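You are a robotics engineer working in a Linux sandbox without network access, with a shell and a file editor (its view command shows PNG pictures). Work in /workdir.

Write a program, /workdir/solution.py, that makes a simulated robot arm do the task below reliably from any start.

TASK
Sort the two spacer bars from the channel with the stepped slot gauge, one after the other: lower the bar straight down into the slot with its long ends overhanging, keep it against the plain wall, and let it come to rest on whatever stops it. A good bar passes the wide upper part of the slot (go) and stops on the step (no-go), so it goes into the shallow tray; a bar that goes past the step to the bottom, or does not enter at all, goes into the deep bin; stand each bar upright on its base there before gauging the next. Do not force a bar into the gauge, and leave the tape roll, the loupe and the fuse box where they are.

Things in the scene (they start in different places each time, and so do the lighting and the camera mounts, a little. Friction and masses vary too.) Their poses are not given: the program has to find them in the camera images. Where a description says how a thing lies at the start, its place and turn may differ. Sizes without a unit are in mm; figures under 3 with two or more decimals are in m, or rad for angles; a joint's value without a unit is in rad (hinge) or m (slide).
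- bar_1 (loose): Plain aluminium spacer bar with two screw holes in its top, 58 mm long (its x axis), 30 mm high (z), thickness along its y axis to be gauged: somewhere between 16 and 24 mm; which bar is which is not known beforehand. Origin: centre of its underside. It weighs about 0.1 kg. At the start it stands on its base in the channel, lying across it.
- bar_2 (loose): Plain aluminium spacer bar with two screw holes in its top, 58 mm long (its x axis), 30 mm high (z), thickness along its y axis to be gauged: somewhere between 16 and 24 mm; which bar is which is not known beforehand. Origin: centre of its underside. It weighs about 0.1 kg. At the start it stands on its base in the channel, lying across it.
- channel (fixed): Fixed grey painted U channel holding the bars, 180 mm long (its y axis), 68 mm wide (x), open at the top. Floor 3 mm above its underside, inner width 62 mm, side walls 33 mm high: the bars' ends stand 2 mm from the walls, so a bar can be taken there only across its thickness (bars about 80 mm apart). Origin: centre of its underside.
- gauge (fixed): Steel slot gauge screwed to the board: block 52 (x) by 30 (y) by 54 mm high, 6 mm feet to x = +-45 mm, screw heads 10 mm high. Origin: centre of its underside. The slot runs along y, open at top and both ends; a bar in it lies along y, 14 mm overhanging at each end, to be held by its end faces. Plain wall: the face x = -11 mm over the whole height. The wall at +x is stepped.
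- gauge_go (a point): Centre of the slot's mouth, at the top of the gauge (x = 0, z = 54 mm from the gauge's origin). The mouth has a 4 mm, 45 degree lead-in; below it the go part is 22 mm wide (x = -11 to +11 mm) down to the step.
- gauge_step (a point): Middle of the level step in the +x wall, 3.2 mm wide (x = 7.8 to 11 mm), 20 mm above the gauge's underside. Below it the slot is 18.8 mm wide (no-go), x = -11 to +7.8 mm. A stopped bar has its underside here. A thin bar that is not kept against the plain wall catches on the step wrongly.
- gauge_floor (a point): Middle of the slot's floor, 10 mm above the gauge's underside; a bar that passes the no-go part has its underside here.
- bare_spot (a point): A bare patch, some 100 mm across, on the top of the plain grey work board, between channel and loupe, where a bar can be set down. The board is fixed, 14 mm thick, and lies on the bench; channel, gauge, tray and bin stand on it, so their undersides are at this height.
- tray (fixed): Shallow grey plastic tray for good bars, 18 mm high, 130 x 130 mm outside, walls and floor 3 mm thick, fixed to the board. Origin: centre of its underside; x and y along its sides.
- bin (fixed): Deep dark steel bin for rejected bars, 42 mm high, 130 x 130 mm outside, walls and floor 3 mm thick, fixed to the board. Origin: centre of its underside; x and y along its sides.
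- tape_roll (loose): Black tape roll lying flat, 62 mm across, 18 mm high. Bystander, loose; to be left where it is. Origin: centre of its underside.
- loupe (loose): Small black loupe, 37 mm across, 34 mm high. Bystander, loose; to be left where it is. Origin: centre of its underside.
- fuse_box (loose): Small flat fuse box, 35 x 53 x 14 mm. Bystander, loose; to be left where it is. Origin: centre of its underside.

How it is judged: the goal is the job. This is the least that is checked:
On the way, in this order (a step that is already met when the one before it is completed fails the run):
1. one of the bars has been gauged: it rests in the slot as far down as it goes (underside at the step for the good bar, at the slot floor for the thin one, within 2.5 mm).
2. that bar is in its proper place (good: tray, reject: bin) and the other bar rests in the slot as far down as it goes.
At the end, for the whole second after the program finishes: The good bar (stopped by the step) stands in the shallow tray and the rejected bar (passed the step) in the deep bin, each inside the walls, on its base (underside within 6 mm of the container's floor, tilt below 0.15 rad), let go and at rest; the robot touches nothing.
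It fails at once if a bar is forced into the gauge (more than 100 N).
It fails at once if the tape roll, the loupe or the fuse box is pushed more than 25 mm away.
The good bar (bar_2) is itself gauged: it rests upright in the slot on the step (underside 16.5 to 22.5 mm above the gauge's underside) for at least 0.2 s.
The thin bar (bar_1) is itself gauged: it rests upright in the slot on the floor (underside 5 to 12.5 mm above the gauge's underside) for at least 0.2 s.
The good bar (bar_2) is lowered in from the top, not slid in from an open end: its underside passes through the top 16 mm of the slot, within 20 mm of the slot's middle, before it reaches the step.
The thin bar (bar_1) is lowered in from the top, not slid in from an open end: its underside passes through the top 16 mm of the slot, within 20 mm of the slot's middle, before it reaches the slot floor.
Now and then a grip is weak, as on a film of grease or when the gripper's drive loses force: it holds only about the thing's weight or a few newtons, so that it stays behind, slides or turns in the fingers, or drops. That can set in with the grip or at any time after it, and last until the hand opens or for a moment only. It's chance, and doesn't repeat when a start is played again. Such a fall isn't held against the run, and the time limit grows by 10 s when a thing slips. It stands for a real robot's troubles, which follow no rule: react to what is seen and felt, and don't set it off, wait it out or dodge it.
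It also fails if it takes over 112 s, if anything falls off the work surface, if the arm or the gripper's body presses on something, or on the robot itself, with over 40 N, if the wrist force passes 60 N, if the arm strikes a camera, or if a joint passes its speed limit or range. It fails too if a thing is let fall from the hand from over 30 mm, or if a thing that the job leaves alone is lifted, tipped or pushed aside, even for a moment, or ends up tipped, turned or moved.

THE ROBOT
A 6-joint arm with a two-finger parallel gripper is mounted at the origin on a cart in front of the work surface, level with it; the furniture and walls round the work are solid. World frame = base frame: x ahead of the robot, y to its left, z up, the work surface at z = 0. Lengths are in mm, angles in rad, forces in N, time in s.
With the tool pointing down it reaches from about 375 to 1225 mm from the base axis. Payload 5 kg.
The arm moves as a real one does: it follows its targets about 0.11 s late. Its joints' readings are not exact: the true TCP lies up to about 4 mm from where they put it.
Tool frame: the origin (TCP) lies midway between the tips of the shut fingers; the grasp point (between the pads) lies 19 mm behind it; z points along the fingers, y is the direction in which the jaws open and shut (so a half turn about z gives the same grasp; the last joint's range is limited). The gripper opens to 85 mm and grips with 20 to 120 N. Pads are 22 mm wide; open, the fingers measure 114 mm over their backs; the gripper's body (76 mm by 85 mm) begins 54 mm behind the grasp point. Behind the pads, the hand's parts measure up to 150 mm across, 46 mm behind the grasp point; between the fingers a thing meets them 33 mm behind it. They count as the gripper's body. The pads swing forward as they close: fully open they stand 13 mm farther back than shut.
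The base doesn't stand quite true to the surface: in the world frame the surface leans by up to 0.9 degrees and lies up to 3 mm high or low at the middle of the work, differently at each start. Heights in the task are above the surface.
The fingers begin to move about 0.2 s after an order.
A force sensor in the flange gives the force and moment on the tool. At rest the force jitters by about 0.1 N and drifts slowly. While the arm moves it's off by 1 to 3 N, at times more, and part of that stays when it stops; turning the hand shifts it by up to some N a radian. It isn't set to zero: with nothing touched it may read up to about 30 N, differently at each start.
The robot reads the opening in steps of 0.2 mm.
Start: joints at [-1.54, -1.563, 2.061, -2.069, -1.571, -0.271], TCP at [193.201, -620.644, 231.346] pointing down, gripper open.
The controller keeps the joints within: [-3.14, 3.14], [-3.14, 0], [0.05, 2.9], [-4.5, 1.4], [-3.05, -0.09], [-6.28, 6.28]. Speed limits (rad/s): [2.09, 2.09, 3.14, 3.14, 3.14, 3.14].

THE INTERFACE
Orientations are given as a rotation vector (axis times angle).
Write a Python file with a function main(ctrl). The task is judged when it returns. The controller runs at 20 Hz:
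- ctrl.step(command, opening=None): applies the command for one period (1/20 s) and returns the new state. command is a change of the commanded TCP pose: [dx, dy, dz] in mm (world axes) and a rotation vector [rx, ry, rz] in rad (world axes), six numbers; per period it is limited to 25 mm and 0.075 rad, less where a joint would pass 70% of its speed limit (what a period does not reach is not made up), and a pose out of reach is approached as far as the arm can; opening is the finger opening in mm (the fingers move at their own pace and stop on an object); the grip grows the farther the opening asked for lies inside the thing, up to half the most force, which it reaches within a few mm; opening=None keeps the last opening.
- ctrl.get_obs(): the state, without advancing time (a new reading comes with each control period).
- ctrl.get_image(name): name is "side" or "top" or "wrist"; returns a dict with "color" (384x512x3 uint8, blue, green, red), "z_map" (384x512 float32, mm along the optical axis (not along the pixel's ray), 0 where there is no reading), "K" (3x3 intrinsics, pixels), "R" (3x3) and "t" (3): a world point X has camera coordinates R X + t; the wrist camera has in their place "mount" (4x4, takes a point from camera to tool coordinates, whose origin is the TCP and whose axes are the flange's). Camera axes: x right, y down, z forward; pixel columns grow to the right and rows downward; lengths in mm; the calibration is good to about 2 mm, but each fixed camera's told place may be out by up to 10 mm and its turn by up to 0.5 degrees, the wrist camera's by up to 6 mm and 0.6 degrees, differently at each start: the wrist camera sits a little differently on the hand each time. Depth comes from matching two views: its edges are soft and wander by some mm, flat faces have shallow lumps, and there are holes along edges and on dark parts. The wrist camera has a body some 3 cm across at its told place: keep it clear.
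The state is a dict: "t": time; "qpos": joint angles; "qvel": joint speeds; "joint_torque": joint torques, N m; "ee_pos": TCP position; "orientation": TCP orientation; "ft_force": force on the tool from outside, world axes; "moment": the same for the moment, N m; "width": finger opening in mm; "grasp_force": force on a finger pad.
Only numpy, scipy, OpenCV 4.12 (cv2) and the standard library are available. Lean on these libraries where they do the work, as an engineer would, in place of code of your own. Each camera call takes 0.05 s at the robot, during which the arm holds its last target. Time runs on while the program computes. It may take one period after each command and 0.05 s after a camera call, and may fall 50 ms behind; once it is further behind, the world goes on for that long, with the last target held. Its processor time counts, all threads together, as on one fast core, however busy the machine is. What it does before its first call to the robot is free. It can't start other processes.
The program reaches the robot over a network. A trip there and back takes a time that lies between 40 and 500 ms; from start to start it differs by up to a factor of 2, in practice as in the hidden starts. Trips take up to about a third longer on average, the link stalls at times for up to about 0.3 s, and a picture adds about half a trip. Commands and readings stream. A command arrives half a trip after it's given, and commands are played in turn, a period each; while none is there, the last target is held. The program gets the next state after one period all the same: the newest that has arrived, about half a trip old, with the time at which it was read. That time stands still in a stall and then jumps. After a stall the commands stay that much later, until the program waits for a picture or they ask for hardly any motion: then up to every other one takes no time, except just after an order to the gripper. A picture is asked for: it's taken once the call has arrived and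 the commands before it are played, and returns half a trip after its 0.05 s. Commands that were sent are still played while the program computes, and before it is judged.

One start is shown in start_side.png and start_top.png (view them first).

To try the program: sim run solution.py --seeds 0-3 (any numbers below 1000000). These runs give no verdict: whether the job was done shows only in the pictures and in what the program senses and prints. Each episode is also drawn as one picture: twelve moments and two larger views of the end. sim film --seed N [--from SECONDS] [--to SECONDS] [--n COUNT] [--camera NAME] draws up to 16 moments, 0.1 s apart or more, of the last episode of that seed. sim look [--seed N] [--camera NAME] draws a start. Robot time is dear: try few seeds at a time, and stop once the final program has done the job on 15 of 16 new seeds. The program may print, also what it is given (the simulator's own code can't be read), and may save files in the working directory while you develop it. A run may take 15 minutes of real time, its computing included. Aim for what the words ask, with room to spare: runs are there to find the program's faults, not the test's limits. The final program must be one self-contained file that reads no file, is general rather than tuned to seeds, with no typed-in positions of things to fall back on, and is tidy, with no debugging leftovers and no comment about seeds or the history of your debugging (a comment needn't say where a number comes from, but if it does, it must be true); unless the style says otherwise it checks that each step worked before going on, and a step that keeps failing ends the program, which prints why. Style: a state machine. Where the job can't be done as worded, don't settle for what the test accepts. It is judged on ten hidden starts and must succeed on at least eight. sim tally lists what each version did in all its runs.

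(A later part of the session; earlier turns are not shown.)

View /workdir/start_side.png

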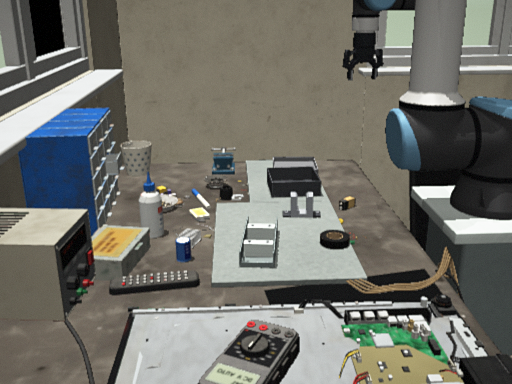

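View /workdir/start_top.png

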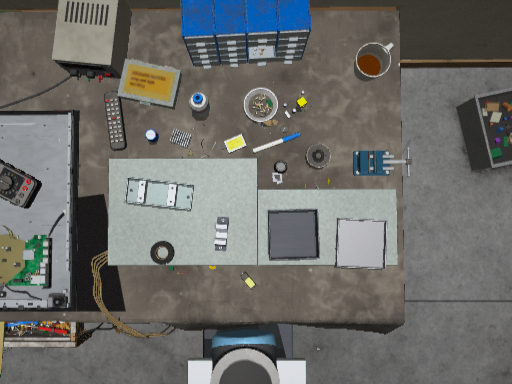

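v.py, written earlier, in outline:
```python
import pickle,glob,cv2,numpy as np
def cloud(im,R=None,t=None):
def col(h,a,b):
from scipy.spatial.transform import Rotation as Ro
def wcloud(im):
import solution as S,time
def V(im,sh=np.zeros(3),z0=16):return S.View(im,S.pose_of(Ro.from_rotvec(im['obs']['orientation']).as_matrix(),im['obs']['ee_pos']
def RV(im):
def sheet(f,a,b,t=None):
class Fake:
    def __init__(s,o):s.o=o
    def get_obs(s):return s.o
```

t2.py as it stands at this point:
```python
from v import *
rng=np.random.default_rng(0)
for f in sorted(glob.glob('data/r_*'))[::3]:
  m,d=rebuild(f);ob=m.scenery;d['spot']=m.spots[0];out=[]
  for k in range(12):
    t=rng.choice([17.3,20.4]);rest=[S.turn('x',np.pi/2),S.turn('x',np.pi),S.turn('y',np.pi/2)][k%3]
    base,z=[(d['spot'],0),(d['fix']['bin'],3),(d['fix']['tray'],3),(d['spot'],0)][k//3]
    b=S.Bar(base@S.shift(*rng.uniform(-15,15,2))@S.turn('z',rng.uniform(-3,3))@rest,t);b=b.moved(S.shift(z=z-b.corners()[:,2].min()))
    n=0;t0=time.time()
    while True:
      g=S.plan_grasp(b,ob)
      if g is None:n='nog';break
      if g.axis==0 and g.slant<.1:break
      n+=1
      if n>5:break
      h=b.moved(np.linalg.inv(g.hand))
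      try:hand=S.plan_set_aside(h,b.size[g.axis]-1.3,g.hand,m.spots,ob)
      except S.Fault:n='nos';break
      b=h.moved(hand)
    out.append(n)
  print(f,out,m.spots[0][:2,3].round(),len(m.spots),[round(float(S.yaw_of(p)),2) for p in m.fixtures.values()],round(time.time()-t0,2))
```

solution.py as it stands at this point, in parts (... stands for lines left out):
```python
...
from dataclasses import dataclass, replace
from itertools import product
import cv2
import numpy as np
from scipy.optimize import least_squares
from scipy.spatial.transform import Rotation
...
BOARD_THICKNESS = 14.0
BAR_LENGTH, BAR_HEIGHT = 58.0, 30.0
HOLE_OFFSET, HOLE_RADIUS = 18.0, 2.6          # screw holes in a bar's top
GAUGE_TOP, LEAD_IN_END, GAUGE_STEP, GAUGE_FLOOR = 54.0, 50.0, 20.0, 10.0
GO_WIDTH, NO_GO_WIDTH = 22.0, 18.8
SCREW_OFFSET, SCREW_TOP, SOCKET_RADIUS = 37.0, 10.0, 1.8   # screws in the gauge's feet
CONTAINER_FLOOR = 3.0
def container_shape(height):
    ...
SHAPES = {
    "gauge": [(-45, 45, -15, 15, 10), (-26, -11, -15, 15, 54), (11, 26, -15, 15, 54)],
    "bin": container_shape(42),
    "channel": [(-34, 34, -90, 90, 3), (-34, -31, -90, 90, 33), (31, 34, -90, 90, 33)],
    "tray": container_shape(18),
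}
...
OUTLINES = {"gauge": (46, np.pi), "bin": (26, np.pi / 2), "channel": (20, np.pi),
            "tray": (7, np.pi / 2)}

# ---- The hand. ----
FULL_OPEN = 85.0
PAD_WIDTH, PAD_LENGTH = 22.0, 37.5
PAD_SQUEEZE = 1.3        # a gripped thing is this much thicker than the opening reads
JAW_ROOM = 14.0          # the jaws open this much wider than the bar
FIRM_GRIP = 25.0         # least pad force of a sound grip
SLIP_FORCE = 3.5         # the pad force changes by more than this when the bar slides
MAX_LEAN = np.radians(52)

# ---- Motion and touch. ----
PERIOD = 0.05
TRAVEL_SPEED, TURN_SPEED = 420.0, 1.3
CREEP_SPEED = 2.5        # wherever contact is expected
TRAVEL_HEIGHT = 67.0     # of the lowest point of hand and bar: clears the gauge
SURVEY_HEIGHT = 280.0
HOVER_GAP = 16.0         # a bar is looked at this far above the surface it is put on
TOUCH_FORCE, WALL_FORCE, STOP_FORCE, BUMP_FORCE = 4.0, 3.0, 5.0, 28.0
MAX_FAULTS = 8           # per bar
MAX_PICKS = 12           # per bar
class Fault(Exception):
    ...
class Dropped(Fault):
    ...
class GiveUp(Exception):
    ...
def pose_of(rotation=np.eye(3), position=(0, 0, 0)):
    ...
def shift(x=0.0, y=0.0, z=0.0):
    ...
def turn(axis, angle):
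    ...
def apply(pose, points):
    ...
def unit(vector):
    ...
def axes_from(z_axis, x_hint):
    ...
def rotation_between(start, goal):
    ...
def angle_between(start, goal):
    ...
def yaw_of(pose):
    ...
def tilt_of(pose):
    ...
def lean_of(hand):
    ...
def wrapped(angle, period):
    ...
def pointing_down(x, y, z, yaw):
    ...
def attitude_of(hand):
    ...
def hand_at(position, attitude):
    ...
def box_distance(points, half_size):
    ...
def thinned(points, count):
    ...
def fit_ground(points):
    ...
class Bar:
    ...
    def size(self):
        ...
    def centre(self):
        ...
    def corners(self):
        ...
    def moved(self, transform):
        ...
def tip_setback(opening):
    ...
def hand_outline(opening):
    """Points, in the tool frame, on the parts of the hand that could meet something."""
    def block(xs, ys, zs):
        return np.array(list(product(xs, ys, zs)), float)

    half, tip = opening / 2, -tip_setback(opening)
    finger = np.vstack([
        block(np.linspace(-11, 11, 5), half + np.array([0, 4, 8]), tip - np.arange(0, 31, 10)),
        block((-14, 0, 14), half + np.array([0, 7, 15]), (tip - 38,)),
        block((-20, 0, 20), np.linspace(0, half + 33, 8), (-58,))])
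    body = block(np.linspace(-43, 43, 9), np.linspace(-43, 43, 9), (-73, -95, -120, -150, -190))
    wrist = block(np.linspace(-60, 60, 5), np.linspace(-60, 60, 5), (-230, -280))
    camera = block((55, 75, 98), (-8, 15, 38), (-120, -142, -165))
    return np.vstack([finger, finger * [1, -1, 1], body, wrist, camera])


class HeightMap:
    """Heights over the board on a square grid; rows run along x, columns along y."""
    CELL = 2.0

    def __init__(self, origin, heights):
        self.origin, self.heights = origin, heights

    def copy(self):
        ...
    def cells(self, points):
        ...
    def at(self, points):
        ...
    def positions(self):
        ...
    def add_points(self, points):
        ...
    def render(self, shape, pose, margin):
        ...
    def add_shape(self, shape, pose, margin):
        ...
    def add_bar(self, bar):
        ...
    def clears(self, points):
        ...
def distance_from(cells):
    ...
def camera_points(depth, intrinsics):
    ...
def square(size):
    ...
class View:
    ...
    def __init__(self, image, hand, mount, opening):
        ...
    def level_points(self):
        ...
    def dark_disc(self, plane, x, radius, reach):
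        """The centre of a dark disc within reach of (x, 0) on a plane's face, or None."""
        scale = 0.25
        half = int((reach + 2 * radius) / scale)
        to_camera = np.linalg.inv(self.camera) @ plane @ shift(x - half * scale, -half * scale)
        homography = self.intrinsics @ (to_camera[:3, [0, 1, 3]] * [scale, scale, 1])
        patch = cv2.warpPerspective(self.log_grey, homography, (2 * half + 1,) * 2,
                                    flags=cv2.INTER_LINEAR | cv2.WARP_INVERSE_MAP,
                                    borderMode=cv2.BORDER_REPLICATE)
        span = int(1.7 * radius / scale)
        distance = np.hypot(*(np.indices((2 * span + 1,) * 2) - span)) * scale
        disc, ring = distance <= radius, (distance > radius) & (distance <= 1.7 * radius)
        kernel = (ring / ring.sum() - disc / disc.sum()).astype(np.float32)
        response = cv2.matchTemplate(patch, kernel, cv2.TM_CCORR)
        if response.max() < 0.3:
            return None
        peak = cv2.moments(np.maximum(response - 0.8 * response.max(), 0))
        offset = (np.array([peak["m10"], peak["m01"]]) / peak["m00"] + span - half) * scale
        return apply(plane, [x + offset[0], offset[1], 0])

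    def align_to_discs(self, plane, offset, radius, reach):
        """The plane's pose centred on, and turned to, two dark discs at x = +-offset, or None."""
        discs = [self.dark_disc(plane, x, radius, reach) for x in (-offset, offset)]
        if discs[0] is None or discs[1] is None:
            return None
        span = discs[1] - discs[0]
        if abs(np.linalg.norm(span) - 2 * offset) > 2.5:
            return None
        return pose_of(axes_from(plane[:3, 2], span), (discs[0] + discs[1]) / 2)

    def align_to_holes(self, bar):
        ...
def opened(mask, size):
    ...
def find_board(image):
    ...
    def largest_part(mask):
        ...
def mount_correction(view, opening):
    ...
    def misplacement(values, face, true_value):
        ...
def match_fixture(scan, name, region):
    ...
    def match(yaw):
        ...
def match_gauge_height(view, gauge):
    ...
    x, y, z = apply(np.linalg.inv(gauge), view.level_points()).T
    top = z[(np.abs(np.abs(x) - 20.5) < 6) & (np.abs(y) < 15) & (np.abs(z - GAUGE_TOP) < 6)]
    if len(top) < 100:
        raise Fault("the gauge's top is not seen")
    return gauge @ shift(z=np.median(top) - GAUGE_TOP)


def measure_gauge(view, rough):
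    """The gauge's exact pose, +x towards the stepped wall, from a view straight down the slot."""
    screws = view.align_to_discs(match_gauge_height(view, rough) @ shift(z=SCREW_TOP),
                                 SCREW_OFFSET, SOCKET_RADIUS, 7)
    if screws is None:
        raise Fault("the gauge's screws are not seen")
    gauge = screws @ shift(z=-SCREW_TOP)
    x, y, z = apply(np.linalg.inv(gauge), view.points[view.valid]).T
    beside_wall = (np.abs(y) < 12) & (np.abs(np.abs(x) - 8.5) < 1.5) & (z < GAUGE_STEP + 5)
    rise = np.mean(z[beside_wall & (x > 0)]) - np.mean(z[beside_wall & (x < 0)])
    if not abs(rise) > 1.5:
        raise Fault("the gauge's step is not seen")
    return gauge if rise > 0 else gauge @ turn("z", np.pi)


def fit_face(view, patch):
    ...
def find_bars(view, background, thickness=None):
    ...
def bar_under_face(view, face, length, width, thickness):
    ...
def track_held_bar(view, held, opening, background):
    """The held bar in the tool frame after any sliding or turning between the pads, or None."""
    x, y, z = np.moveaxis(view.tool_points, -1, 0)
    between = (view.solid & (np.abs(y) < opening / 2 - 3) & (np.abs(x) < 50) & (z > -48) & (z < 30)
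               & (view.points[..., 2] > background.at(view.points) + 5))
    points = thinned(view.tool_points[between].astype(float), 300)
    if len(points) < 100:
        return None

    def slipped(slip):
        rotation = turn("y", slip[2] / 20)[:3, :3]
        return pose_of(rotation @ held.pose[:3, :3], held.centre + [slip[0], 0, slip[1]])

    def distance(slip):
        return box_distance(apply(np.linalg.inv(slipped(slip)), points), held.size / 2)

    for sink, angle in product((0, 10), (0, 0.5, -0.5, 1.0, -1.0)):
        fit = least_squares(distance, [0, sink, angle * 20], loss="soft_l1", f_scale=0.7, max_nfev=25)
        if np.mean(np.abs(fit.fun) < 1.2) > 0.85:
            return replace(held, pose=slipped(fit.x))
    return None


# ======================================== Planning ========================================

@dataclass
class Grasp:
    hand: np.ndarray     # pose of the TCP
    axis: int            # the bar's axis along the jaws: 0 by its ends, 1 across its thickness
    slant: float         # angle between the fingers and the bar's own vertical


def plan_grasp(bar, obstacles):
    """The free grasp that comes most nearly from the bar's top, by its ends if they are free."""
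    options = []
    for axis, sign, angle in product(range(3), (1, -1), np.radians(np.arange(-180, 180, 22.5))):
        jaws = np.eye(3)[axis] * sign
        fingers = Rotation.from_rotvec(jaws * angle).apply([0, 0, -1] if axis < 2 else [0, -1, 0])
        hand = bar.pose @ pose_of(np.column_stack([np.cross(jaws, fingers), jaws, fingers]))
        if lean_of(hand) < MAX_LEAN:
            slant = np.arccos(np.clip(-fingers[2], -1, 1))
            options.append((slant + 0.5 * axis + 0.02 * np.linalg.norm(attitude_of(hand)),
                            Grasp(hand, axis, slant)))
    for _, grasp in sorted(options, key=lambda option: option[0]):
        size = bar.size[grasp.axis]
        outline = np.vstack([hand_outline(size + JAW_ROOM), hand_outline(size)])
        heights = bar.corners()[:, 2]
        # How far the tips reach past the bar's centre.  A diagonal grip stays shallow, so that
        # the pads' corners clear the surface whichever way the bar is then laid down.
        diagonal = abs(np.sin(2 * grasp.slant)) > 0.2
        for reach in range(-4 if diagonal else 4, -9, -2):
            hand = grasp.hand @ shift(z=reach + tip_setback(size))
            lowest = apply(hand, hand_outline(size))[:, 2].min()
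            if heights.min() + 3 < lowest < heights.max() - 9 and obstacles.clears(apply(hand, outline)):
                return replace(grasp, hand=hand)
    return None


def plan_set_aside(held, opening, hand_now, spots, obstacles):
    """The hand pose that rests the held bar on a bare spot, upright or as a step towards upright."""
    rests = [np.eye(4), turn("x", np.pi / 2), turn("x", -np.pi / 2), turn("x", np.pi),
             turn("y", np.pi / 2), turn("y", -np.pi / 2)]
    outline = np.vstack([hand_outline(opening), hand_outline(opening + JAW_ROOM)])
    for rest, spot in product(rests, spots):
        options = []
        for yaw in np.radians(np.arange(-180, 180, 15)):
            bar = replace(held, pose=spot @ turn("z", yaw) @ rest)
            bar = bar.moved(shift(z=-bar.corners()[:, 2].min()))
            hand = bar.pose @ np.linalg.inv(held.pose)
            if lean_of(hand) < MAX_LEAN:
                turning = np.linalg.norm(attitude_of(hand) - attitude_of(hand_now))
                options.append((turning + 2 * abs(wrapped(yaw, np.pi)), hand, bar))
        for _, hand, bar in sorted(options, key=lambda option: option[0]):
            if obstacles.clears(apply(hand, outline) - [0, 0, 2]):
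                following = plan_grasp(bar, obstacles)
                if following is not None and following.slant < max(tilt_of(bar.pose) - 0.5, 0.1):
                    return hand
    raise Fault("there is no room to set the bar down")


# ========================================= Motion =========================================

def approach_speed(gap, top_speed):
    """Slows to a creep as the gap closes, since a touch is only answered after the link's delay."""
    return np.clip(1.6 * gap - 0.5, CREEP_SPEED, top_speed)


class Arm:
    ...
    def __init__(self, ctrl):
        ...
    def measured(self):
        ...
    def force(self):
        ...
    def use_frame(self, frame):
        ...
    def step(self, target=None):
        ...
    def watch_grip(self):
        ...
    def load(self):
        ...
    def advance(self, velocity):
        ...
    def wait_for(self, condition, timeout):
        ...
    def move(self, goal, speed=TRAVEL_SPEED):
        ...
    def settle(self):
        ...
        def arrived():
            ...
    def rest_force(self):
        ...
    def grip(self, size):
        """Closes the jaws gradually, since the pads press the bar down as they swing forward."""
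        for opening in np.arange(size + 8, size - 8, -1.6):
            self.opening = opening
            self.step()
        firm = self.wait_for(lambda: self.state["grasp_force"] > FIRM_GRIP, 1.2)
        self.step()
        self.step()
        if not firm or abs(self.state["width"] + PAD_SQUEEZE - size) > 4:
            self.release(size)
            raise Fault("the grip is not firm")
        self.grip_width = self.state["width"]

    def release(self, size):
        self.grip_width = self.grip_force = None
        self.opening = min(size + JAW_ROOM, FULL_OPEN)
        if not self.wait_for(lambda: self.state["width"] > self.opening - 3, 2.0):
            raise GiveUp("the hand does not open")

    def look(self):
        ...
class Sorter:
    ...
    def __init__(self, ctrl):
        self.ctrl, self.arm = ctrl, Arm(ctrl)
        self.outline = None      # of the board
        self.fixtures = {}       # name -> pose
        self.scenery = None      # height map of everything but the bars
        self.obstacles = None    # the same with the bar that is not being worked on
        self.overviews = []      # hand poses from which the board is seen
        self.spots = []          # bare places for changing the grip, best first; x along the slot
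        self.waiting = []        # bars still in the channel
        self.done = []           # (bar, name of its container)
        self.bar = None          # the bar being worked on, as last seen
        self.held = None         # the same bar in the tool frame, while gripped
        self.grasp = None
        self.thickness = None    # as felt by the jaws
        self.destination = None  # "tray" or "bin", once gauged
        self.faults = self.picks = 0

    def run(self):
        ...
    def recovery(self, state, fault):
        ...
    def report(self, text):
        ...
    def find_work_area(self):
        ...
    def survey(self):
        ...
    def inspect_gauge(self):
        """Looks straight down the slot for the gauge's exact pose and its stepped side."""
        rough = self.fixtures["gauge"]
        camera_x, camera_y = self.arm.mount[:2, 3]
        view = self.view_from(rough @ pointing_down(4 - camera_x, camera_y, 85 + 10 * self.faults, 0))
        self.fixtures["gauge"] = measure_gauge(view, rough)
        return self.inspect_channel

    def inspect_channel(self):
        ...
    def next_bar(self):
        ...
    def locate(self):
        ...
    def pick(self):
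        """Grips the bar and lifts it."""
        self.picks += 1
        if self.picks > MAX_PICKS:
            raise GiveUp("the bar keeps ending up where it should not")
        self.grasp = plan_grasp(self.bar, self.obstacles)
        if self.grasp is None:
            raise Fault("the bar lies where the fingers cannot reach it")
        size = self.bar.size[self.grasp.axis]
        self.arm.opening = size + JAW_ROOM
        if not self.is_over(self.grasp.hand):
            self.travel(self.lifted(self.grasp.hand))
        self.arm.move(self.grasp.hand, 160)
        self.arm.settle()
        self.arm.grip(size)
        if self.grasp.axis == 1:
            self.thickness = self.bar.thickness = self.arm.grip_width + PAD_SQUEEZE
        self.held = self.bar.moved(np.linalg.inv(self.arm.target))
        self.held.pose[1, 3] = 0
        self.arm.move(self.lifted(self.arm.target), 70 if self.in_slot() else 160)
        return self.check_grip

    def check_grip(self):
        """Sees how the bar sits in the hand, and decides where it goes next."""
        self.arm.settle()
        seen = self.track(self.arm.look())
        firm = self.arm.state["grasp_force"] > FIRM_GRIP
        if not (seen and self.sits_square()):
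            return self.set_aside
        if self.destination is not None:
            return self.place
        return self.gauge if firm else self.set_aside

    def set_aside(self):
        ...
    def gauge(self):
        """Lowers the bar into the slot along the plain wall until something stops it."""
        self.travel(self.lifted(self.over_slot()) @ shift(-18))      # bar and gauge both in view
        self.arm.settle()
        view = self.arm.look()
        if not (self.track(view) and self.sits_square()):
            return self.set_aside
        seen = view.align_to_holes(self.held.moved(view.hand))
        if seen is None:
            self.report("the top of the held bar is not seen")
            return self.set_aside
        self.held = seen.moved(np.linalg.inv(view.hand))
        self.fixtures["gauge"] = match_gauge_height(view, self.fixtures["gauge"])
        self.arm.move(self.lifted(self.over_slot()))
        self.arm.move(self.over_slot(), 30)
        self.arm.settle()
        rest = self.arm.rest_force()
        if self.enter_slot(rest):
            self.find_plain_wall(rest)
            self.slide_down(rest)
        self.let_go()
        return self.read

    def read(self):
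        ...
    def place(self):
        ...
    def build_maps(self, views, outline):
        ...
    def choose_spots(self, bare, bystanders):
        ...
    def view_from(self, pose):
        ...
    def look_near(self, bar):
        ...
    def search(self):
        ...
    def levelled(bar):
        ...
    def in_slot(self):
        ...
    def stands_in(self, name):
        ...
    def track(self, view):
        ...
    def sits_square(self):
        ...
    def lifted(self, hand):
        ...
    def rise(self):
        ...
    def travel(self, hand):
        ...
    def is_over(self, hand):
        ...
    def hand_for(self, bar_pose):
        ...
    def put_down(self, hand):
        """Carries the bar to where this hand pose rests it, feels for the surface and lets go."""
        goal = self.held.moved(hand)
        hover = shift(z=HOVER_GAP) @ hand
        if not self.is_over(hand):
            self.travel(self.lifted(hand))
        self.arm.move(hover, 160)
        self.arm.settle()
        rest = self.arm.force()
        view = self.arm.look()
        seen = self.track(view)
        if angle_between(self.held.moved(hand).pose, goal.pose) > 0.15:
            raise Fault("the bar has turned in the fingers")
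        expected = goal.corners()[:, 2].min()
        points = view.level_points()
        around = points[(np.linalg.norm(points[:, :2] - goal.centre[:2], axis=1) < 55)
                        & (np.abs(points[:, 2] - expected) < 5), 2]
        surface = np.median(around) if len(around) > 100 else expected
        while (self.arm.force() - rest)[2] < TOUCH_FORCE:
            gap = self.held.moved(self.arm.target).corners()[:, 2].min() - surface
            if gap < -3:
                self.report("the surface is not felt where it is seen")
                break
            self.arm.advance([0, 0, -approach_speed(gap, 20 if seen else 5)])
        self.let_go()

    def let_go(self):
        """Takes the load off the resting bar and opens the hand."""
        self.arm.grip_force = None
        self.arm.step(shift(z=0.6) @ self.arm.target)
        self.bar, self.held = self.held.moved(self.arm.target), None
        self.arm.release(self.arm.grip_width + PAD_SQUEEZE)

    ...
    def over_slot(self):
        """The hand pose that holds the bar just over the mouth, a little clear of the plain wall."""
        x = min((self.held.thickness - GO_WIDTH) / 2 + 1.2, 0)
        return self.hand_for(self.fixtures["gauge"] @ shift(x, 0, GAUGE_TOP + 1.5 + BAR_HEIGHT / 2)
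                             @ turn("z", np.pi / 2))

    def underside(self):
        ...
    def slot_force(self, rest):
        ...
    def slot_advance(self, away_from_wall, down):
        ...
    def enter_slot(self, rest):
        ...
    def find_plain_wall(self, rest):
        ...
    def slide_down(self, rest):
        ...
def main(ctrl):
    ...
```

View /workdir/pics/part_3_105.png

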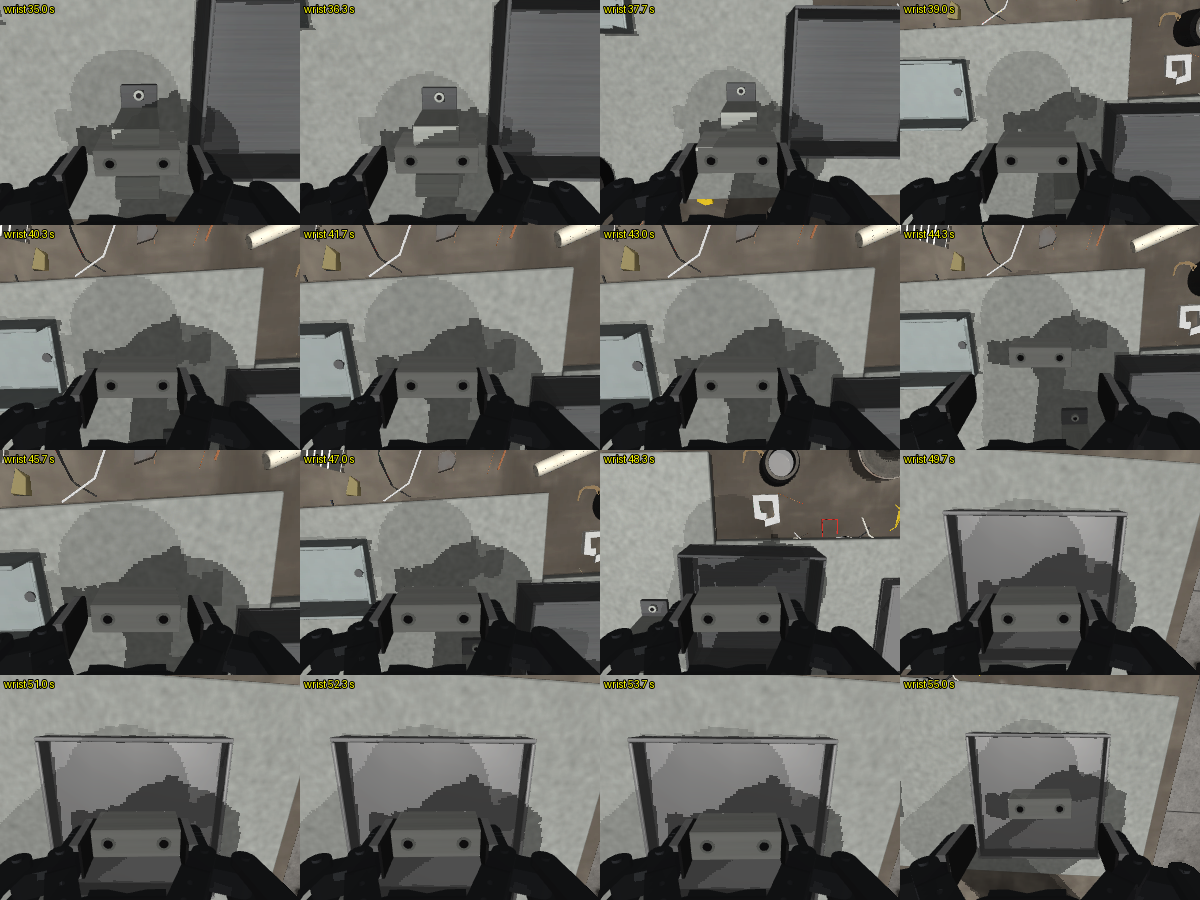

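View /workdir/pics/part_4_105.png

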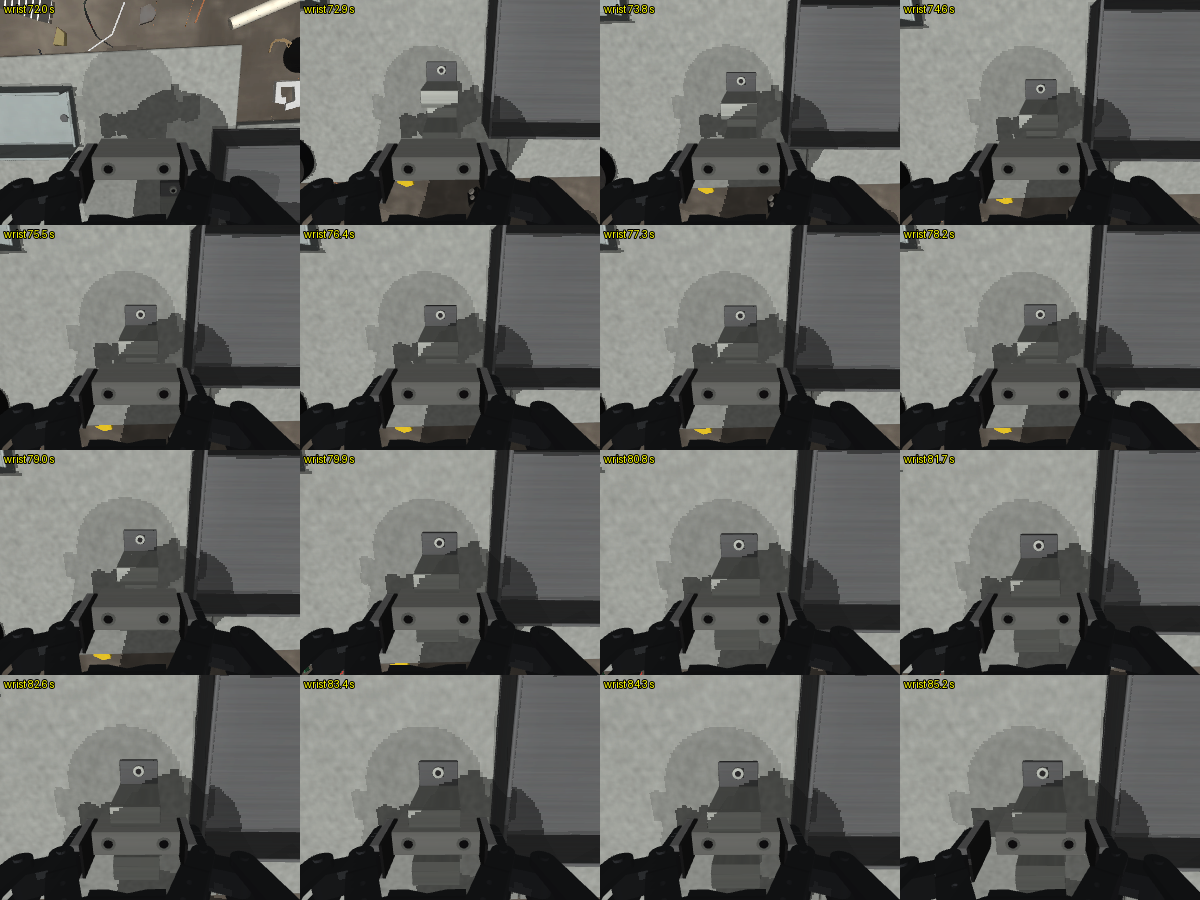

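```bash
cd /workdir; sim run dev.py --seeds 105-105; f=$(ls -t data/r_* | head -1); python3 -c "
from v import *
d=pickle.load(open('$f','rb'));G,B=d['fix']['gauge'],d['fix']['bin']
print(S.apply(np.linalg.inv(G)@B,[[-65,65,0],[65,65,0]]))
for f in sorted(glob.glob('data/r_*')):
  e=pickle.load(open(f,'rb'));print(round(S.apply(np.linalg.inv(e['fix']['bin']),e['fix']['gauge'][:3,3])[1]-65),end=' ')
print()
sheet('$f',30,58)
# finger envelope
for im in d['ims']:
  if im['state'] in('read','gauge') or (im['state']=='locate' and im['obs']['t']<12):
    v=RV(im);P=v.tool_points[v.solid];P=P[(P[:,2]<-5)&(P[:,1]>0)];w=im['obs']['width']
    print(round(w,1),[(z,round(float(np.percentile(P[abs(P[:,2]-z)<2,1],99)-w/2),1)) for z in range(-20,-72,-6) if (abs(P[:,2]-z)<2).any()])
"
```

View /workdir/m.png

```text
seed 105: stopped at 83.98 s: the force at the wrist passed 60 N (83.98 s, 0.23 s of it while the program computed)
  peaks (forces smoothed over 0.04 s; joint_speed as a share of its limit): {'wrist_N': 67.38, 'joint_speed': 0.49}
  printed:
    [ 35.0 s] the bar rests on the step (underside at 19.6 mm): to the tray
    [ 53.8 s] the bar stands in the tray
    survey@0.0 inspect_gauge@4.7 inspect_channel@6.6 locate@8.2 pick@9.2 check_grip@11.6 set_aside@12.6 locate@18.2 pick@21.0 check_grip@23.6 gauge@24.4 enter_slot@27.0 (gap 0.71 z 47.8 t 20.4 F [-0.2 -0.1]) find_plain_wall@29.4 (gap -0.34 z 46.9 t 20.4 F [ 1.6 -0.3]) slide_down@30.6 (gap -0.34 z 19.8 t 20.4 F [-0.5  8.2]) read@34.6 pick@35.0 check_grip@37.4 set_aside@38.0 locate@42.9 pick@44.2 check_grip@46.6 place@47.2 locate@52.6 locate@53.8 pick@56.2 check_grip@58.4 set_aside@59.1 locate@64.8 pick@67.5 check_grip@70.0 gauge@70.7 enter_slot@73.3 (gap 1.13 z 47.8 t 17.1 F [-0.3  0.5]) find_plain_wall@75.7 (gap -0.35 z 47.0 t 17.1 F [1.8 0. ]) slide_down@77.3 (gap -0.34 z 9.7 t 17.1 F [-0.5  7.7])
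    mount [ 0.6 -6.1  0.1] {'gauge': (502.2, 40.8, 0.0, -0.02), 'bin': (540.1, -69.7, 0.0, -0.05), 'channel': (636.1, 236.3, 0.0, -0.03), 'tray': (504.1, -285.7, 0.0, 0.07)} [[624.0, 72.0], [538.0, 126.0]]
    data/r_172426.pkl
seed 105 drawn, picture: /workdir/pics/film_31_105.png
1 run
[[-2.27998553e+01 -4.26858561e+01 -3.37600708e-03]
 [ 1.07133586e+02 -4.68452768e+01 -3.37600708e-03]]
277 71 367 301 67 367 302 312 259 259 305 283 250 284 57 308 320 293 92 43 
35.0 read lean 0.01 w 71.7 [-0.3 -1.6  2.5 -2.5 -1.6 -0.2] [(array([501.9,  40.3,  34.5]), array([-0.05,  0.  ,  1.  ]), 20.8)]
38.0 check_grip lean 0.05 w 56.2 [-0.3 -1.7  2.5 -2.4 -1.6 -0.3] 
39.8 set_aside lean 0.0 w 56.2 [-0.2 -1.4  2.3 -2.4 -1.6 -0.1] 
44.2 locate lean 0.0 w 85.0 [-0.2 -1.4  2.2 -2.4 -1.6 -0.1] [(array([624.2,  72.1,  14.8]), array([0.01, 0.  , 1.  ]), 20.9)]
47.2 check_grip lean 0.0 w 56.8 [-0.2 -1.4  2.2 -2.4 -1.6 -0.1] 
49.7 place lean 0.0 w 56.8 [-0.8 -1.4  2.3 -2.5 -1.6 -0.9] 
53.8 locate lean 0.0 w 85.0 [-0.8 -1.5  2.3 -2.4 -1.6 -0.9] [(array([ 504.4, -286. ,   17.9]), array([0.01, 0.  , 1.  ]), 21.1)]
56.2 locate lean 0.0 w 85.0 [ 0.2 -1.3  2.1 -2.3 -1.6  0.2] [(array([637.3, 271.6,  18.1]), array([0.  , 0.01, 1.  ]), 16.0)]
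85.0 [(-20, 4.1), (-26, 11.3), (-32, 11.8), (-38, 12.1), (-44, 11.5), (-50, 6.9), (-56, 18.4), (-62, 25.6), (-68, 29.3)]
56.8 [(-20, 11.0), (-26, 11.2), (-32, 11.8), (-38, 6.7), (-44, 5.7), (-50, 20.7), (-56, 29.5), (-62, 30.6), (-68, 33.4)]
71.7 [(-20, 11.8), (-26, 5.9), (-32, 11.9), (-38, 11.7), (-44, 6.1), (-50, 17.7), (-56, 24.1), (-62, 29.4), (-68, 30.5)]
56.6 [(-20, 11.3), (-26, 11.3), (-32, 11.8), (-38, 6.2), (-44, 6.8), (-50, 23.0), (-56, 29.6), (-62, 30.6), (-68, 32.3)]
```

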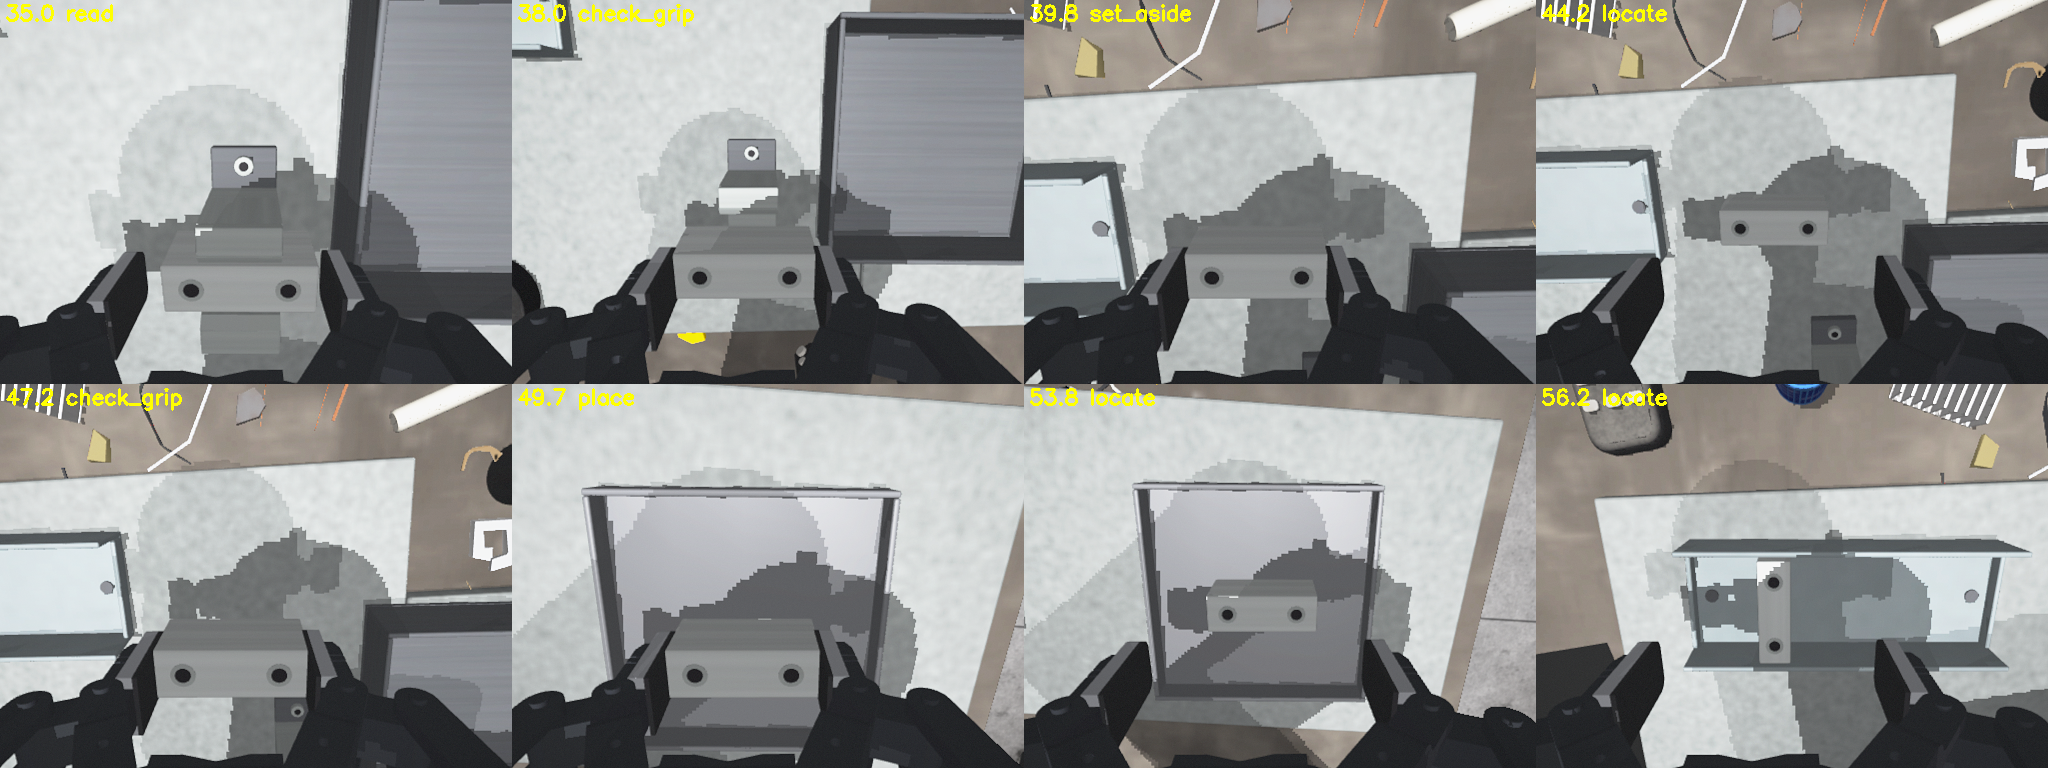

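```bash
cd /workdir; python3 - <<'E'
s=open('solution.py').read()
def rep(a,b):
    global s
    assert s.count(a)==1,(s.count(a),a)
    s=s.replace(a,b)
def between(a,b,new):
    global s
    i=s.index(a);j=s.index(b,i);s=s[:i]+new+s[j:]
rep("FIRM_GRIP = 25.0 ","SNUG_ROOM = 7.0          # the same where space is short\nFIRM_GRIP = 25.0 ")
rep("half + np.array([0, 4, 8]), tip - np.arange(0, 31, 10)),","half + np.array([0, 4, 8]), (tip,)),\n        block(np.linspace(-11, 11, 5), half + np.array([0, 6, 13]), tip - np.array([5, 15, 28])),")
rep('''own vertical
''','''own vertical
    opening: float       # of the jaws on the way in
''')
between("            options.append((slant + 0.5","        heights = bar.corners()",'''            options.append((slant + 0.5 * axis + 0.02 * np.linalg.norm(attitude_of(hand)),
                            hand, axis, slant))
    heights = bar.corners()[:, 2]
    for _, centred, axis, slant in sorted(options, key=lambda option: option[0]):
        size = bar.size[axis]
''')
rep("        size = bar.size[axis]\n        heights = bar.corners()[:, 2]\n","        size = bar.size[axis]\n")
between("        diagonal = abs(","    return None\n\n\ndef plan_set",'''        diagonal = abs(np.sin(2 * slant)) > 0.2
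        for reach, room in product(range(-4 if diagonal else 4, -9, -2), (JAW_ROOM, SNUG_ROOM)):
            hand = centred @ shift(z=reach + tip_setback(size))
            outline = apply(hand, swept_outline(size, room))
            if heights.min() + 3 < outline[:, 2].min() < heights.max() - 9 and obstacles.clears(outline):
                return Grasp(hand, axis, slant, size + room)
''')
rep('''class HeightMap:''','''def swept_outline(size, room):
    """The hand both shut on a thing of this size and opened by the room."""
    return np.vstack([hand_outline(size), hand_outline(size + room)])


class HeightMap:''')
rep("outline = np.vstack([hand_outline(opening), hand_outline(opening + JAW_ROOM)])","outline = swept_outline(opening, JAW_ROOM)")
rep('''# ========================================= Motion''','''def plan_slot_offset(gauge, obstacles):
    """The least shift of a bar along the slot that leaves room for the fingers on both sides."""
    for spare, offset in product((4, 1), sorted(range(-10, 11), key=abs)):
        lowest = gauge @ pointing_down(0, offset, GAUGE_FLOOR + 4, 0)
        if obstacles.clears(apply(lowest, swept_outline(BAR_LENGTH, SNUG_ROOM + spare))):
            return offset
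    raise Fault("there is no room for the fingers beside the gauge")


# ========================================= Motion''')
rep('''        for opening in np.arange(size + 8, size - 8, -1.6):''','''        wide = self.opening
        for opening in np.arange(size + SNUG_ROOM, size - 8, -1.6):''')
rep("            self.release(size)\n","            self.release(wide)\n")
rep("    def release(self, size):","    def release(self, opening):")
rep("self.opening = min(size + JAW_ROOM, FULL_OPEN)","self.opening = opening")
rep('lambda: self.state["width"] > self.opening - 3, 2.0):\n            raise GiveUp("the hand does not open")','lambda: abs(self.state["width"] - opening) < 2, 2.0):\n            raise GiveUp("the hand does not reach its opening")')
rep('''        self.arm.opening = size + JAW_ROOM
        if not self.is_over(self.grasp.hand):
            self.travel(self.lifted(self.grasp.hand))
''','''        self.arm.opening = self.grasp.opening
        if not self.is_over(self.grasp.hand):
            self.travel(self.lifted(self.grasp.hand))
        if self.grasp.opening < size + JAW_ROOM:
            self.arm.release(self.grasp.opening)     # in a tight place the jaws are set beforehand
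''')
rep('''            self.slide_down(rest)
        self.let_go()''','''            self.slide_down(rest)
        self.let_go(SNUG_ROOM)''')
rep('''else 5)])
        self.let_go()''','''else 5)])
        self.let_go(JAW_ROOM)''')
rep("def let_go(self):","def let_go(self, room):")
rep("self.arm.release(self.arm.grip_width + PAD_SQUEEZE)","self.arm.release(self.arm.grip_width + PAD_SQUEEZE + room)")
rep('''self.fixtures["gauge"] @ shift(x, 0, GAUGE_TOP + 1.5 + BAR_HEIGHT / 2)
                             @ turn("z", np.pi / 2))''','''self.fixtures["gauge"] @ shift(x, self.slot_offset, z) @ turn("z", np.pi / 2))''')
rep('''/ 2 + 1.2, 0)
''','''/ 2 + 1.2, 0)
        z = GAUGE_TOP + 1.5 + BAR_HEIGHT / 2
''')
rep('''measure_gauge(view, rough)
        return''','''gauge = measure_gauge(view, rough)
        self.slot_offset = plan_slot_offset(gauge, self.scenery)
        return''')
rep("        self.waiting = [] ","        self.slot_offset = 0     # where along the slot a bar is gauged\n        self.waiting = [] ")
rep('''        if not (seen and self.sits_square()):
            return self.set_aside
        if self.destination''','''        if not firm:
            self.report("the grip is weak")
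        if not (seen and self.sits_square()):
            return self.set_aside
        if self.destination''')
open('solution.py','w').write(s)
E
grep -n "fixtures\[\"gauge\"\] = gauge" solution.py; python3 t2.py; python3 -c "
from v import *
for f in sorted(glob.glob('data/r_*')):
  m,d=rebuild(f);G=d['fix']['gauge'];o=S.plan_slot_offset(G,m.scenery)
  g=S.plan_grasp(S.Bar(G@S.shift(-2.3,o,25)@S.turn('z',np.pi/2),17.3),m.scenery)
  print((o,g.axis,float(g.opening),round(float(g.hand[2,3]),1)),end=' ')
"; sim run dev.py --seeds 105-105
```

```text
785:        self.fixtures["gauge"] = gauge = measure_gauge(view, rough)
data/r_146044.pkl [1, 2, 1, 2, 3, 1, 1, 2, 1, 1, 2, 1] [610.  78.] 6 [0.26, -0.05, -0.1, -0.05] 0.02
data/r_147943.pkl [2, 2, 1, 2, 3, 1, 1, 2, 1, 1, 2, 1] [606.  84.] 6 [0.26, 0.0, -0.14, 0.05] 0.03
data/r_150039.pkl [1, 2, 1, 2, 2, 1, 1, 2, 1, 1, 2, 1] [622.  91.] 6 [-0.16, -0.12, -0.02, 0.1] 0.03
data/r_157522.pkl [1, 2, 1, 2, 3, 1, 1, 2, 1, 2, 2, 1] [640.  47.] 6 [-0.12, 0.09, 0.12, -0.05] 0.02
data/r_162303.pkl [1, 2, 1, 1, 3, 1, 1, 2, 1, 2, 2, 1] [574.  81.] 6 [-0.05, 0.07, -0.21, -0.05] 0.02
data/r_164192.pkl [2, 2, 1, 2, 3, 1, 1, 2, 1, 2, 2, 1] [587.  30.] 6 [-0.0, -0.1, -0.07, 0.1] 0.03
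data/r_164564.pkl [1, 2, 1, 2, 2, 1, 2, 2, 1, 1, 2, 1] [617.  59.] 6 [-0.09, 0.07, -0.1, -0.12] 0.03
(0, 0, 72.0, 16.3) (0, 0, 72.0, 16.1) (0, 0, 72.0, 17.1) (0, 0, 72.0, 14.9) (0, 0, 72.0, 16.7) (0, 0, 72.0, 16.0) (0, 0, 72.0, 17.0) (0, 0, 72.0, 17.1) (0, 0, 72.0, 16.1) (0, 0, 72.0, 16.1) (0, 0, 65.0, 15.5) (0, 0, 72.0, 14.9) (0, 0, 72.0, 15.5) (0, 0, 72.0, 16.4) (0, 0, 72.0, 15.3) (0, 0, 72.0, 15.8) (0, 0, 72.0, 16.1) (0, 0, 72.0, 16.6) (0, 0, 72.0, 17.1) (8, 0, 65.0, 16.5) seed 105: ran (89.38 s, 0.48 s of it while the program computed)
  peaks (forces smoothed over 0.04 s; joint_speed as a share of its limit): {'wrist_N': 20.09, 'joint_speed': 0.49}
  printed:
    [ 35.0 s] the bar rests on the step (underside at 19.4 mm): to the tray
    [ 44.6 s] the bar stands in the tray
    [ 49.9 s] the grip is weak
    [ 55.9 s] the surface is not felt where it is seen
    [ 61.5 s] pick: the bar has left the fingers
    [ 78.9 s] the bar rests on the floor (underside at 9.9 mm): to the bin
    [ 87.9 s] the bar stands in the bin
    [ 87.9 s] both bars are sorted
    survey@0.0 inspect_gauge@4.7 inspect_channel@6.6 locate@8.2 pick@9.3 check_grip@11.8 set_aside@12.7 locate@18.4 pick@21.2 check_grip@23.6 gauge@24.4 enter_slot@27.0 (gap 0.71 z 47.8 t 20.4 F [-0.1 -0.2]) find_plain_wall@29.4 (gap -0.29 z 47.0 t 20.4 F [ 1.9 -0.2]) slide_down@30.7 (gap -0.27 z 19.7 t 20.4 F [-1.2  9.1]) read@34.7 pick@35.0 check_grip@37.5 place@38.1 locate@43.3 locate@44.6 pick@47.0 check_grip@49.2 set_aside@49.9 locate@56.5 pick@59.2 locate@61.5 pick@62.2 check_grip@64.7 gauge@65.3 enter_slot@67.9 (gap 1.13 z 48.0 t 17.1 F [-0.1  0.5]) find_plain_wall@70.4 (gap -0.27 z 47.0 t 17.1 F [1.7 0.2]) slide_down@72.0 (gap -0.24 z 9.8 t 17.1 F [-1.3  9.8]) read@78.6 pick@78.9 check_grip@81.3 place@81.9 locate@86.7
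    mount [ 0.6 -6.1  0.1] {'gauge': (502.2, 40.8, -0.0, -0.02), 'bin': (540.1, -69.7, 0.0, -0.05), 'channel': (636.1, 236.3, 0.0, -0.03), 'tray': (504.1, -285.7, 0.0, 0.07)} [[624.0, 72.0], [538.0, 126.0]]
    data/r_175409.pkl
seed 105 drawn, picture: /workdir/pics/film_32_105.png
1 run
```

```bash
cd /workdir; python3 - <<'E'
s=open('solution.py').read()
a='''    for spare, offset in product((4, 1), sorted(range(-10, 11), key=abs)):
        lowest = gauge @ pointing_down(0, offset, GAUGE_FLOOR + 4, 0)
'''
assert a in s
s=s.replace(a,'''    for spare, offset in product((4, 1), sorted(range(-10, 11), key=abs)):
        lowest = gauge @ pointing_down(0, offset, GAUGE_FLOOR + 5 - spare, 0)
''')
open('solution.py','w').write(s)
E
rm -f looks.txt; for s in $(seq 500 619); do sim look --seed $s --camera top | sed 's/picture: //' >> looks.txt; done; python3 -c "
import cv2,numpy as np
R=[]
for k,f in enumerate(open('looks.txt').read().split()):
    im=cv2.imread(f);c=im[175:280,185:335];g=cv2.cvtColor(c,6).astype('f');b=np.percentile(g,80)
    m=cv2.morphologyEx((g<.68*b).astype('u1'),cv2.MORPH_OPEN,np.ones((35,35),'u1'))
    if m[15:80].any():
        x=np.where(m[15:80].any(0))[0].min()
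        if x<70:R.append((x,k+500,c))
R.sort(key=lambda r:r[0]);print(len(R))
O=[cv2.putText(cv2.resize(c[:,:110],None,fx=3,fy=3,interpolation=2),str(s),(5,25),0,.8,(0,0,255),2) for x,s,c in R[:30]]
while len(O)%6:O.append(O[0]*0)
cv2.imwrite('m.png',np.vstack([np.hstack(O[i:i+6]) for i in range(0,len(O),6)]))"
```

View /workdir/m.png

```text
38
```

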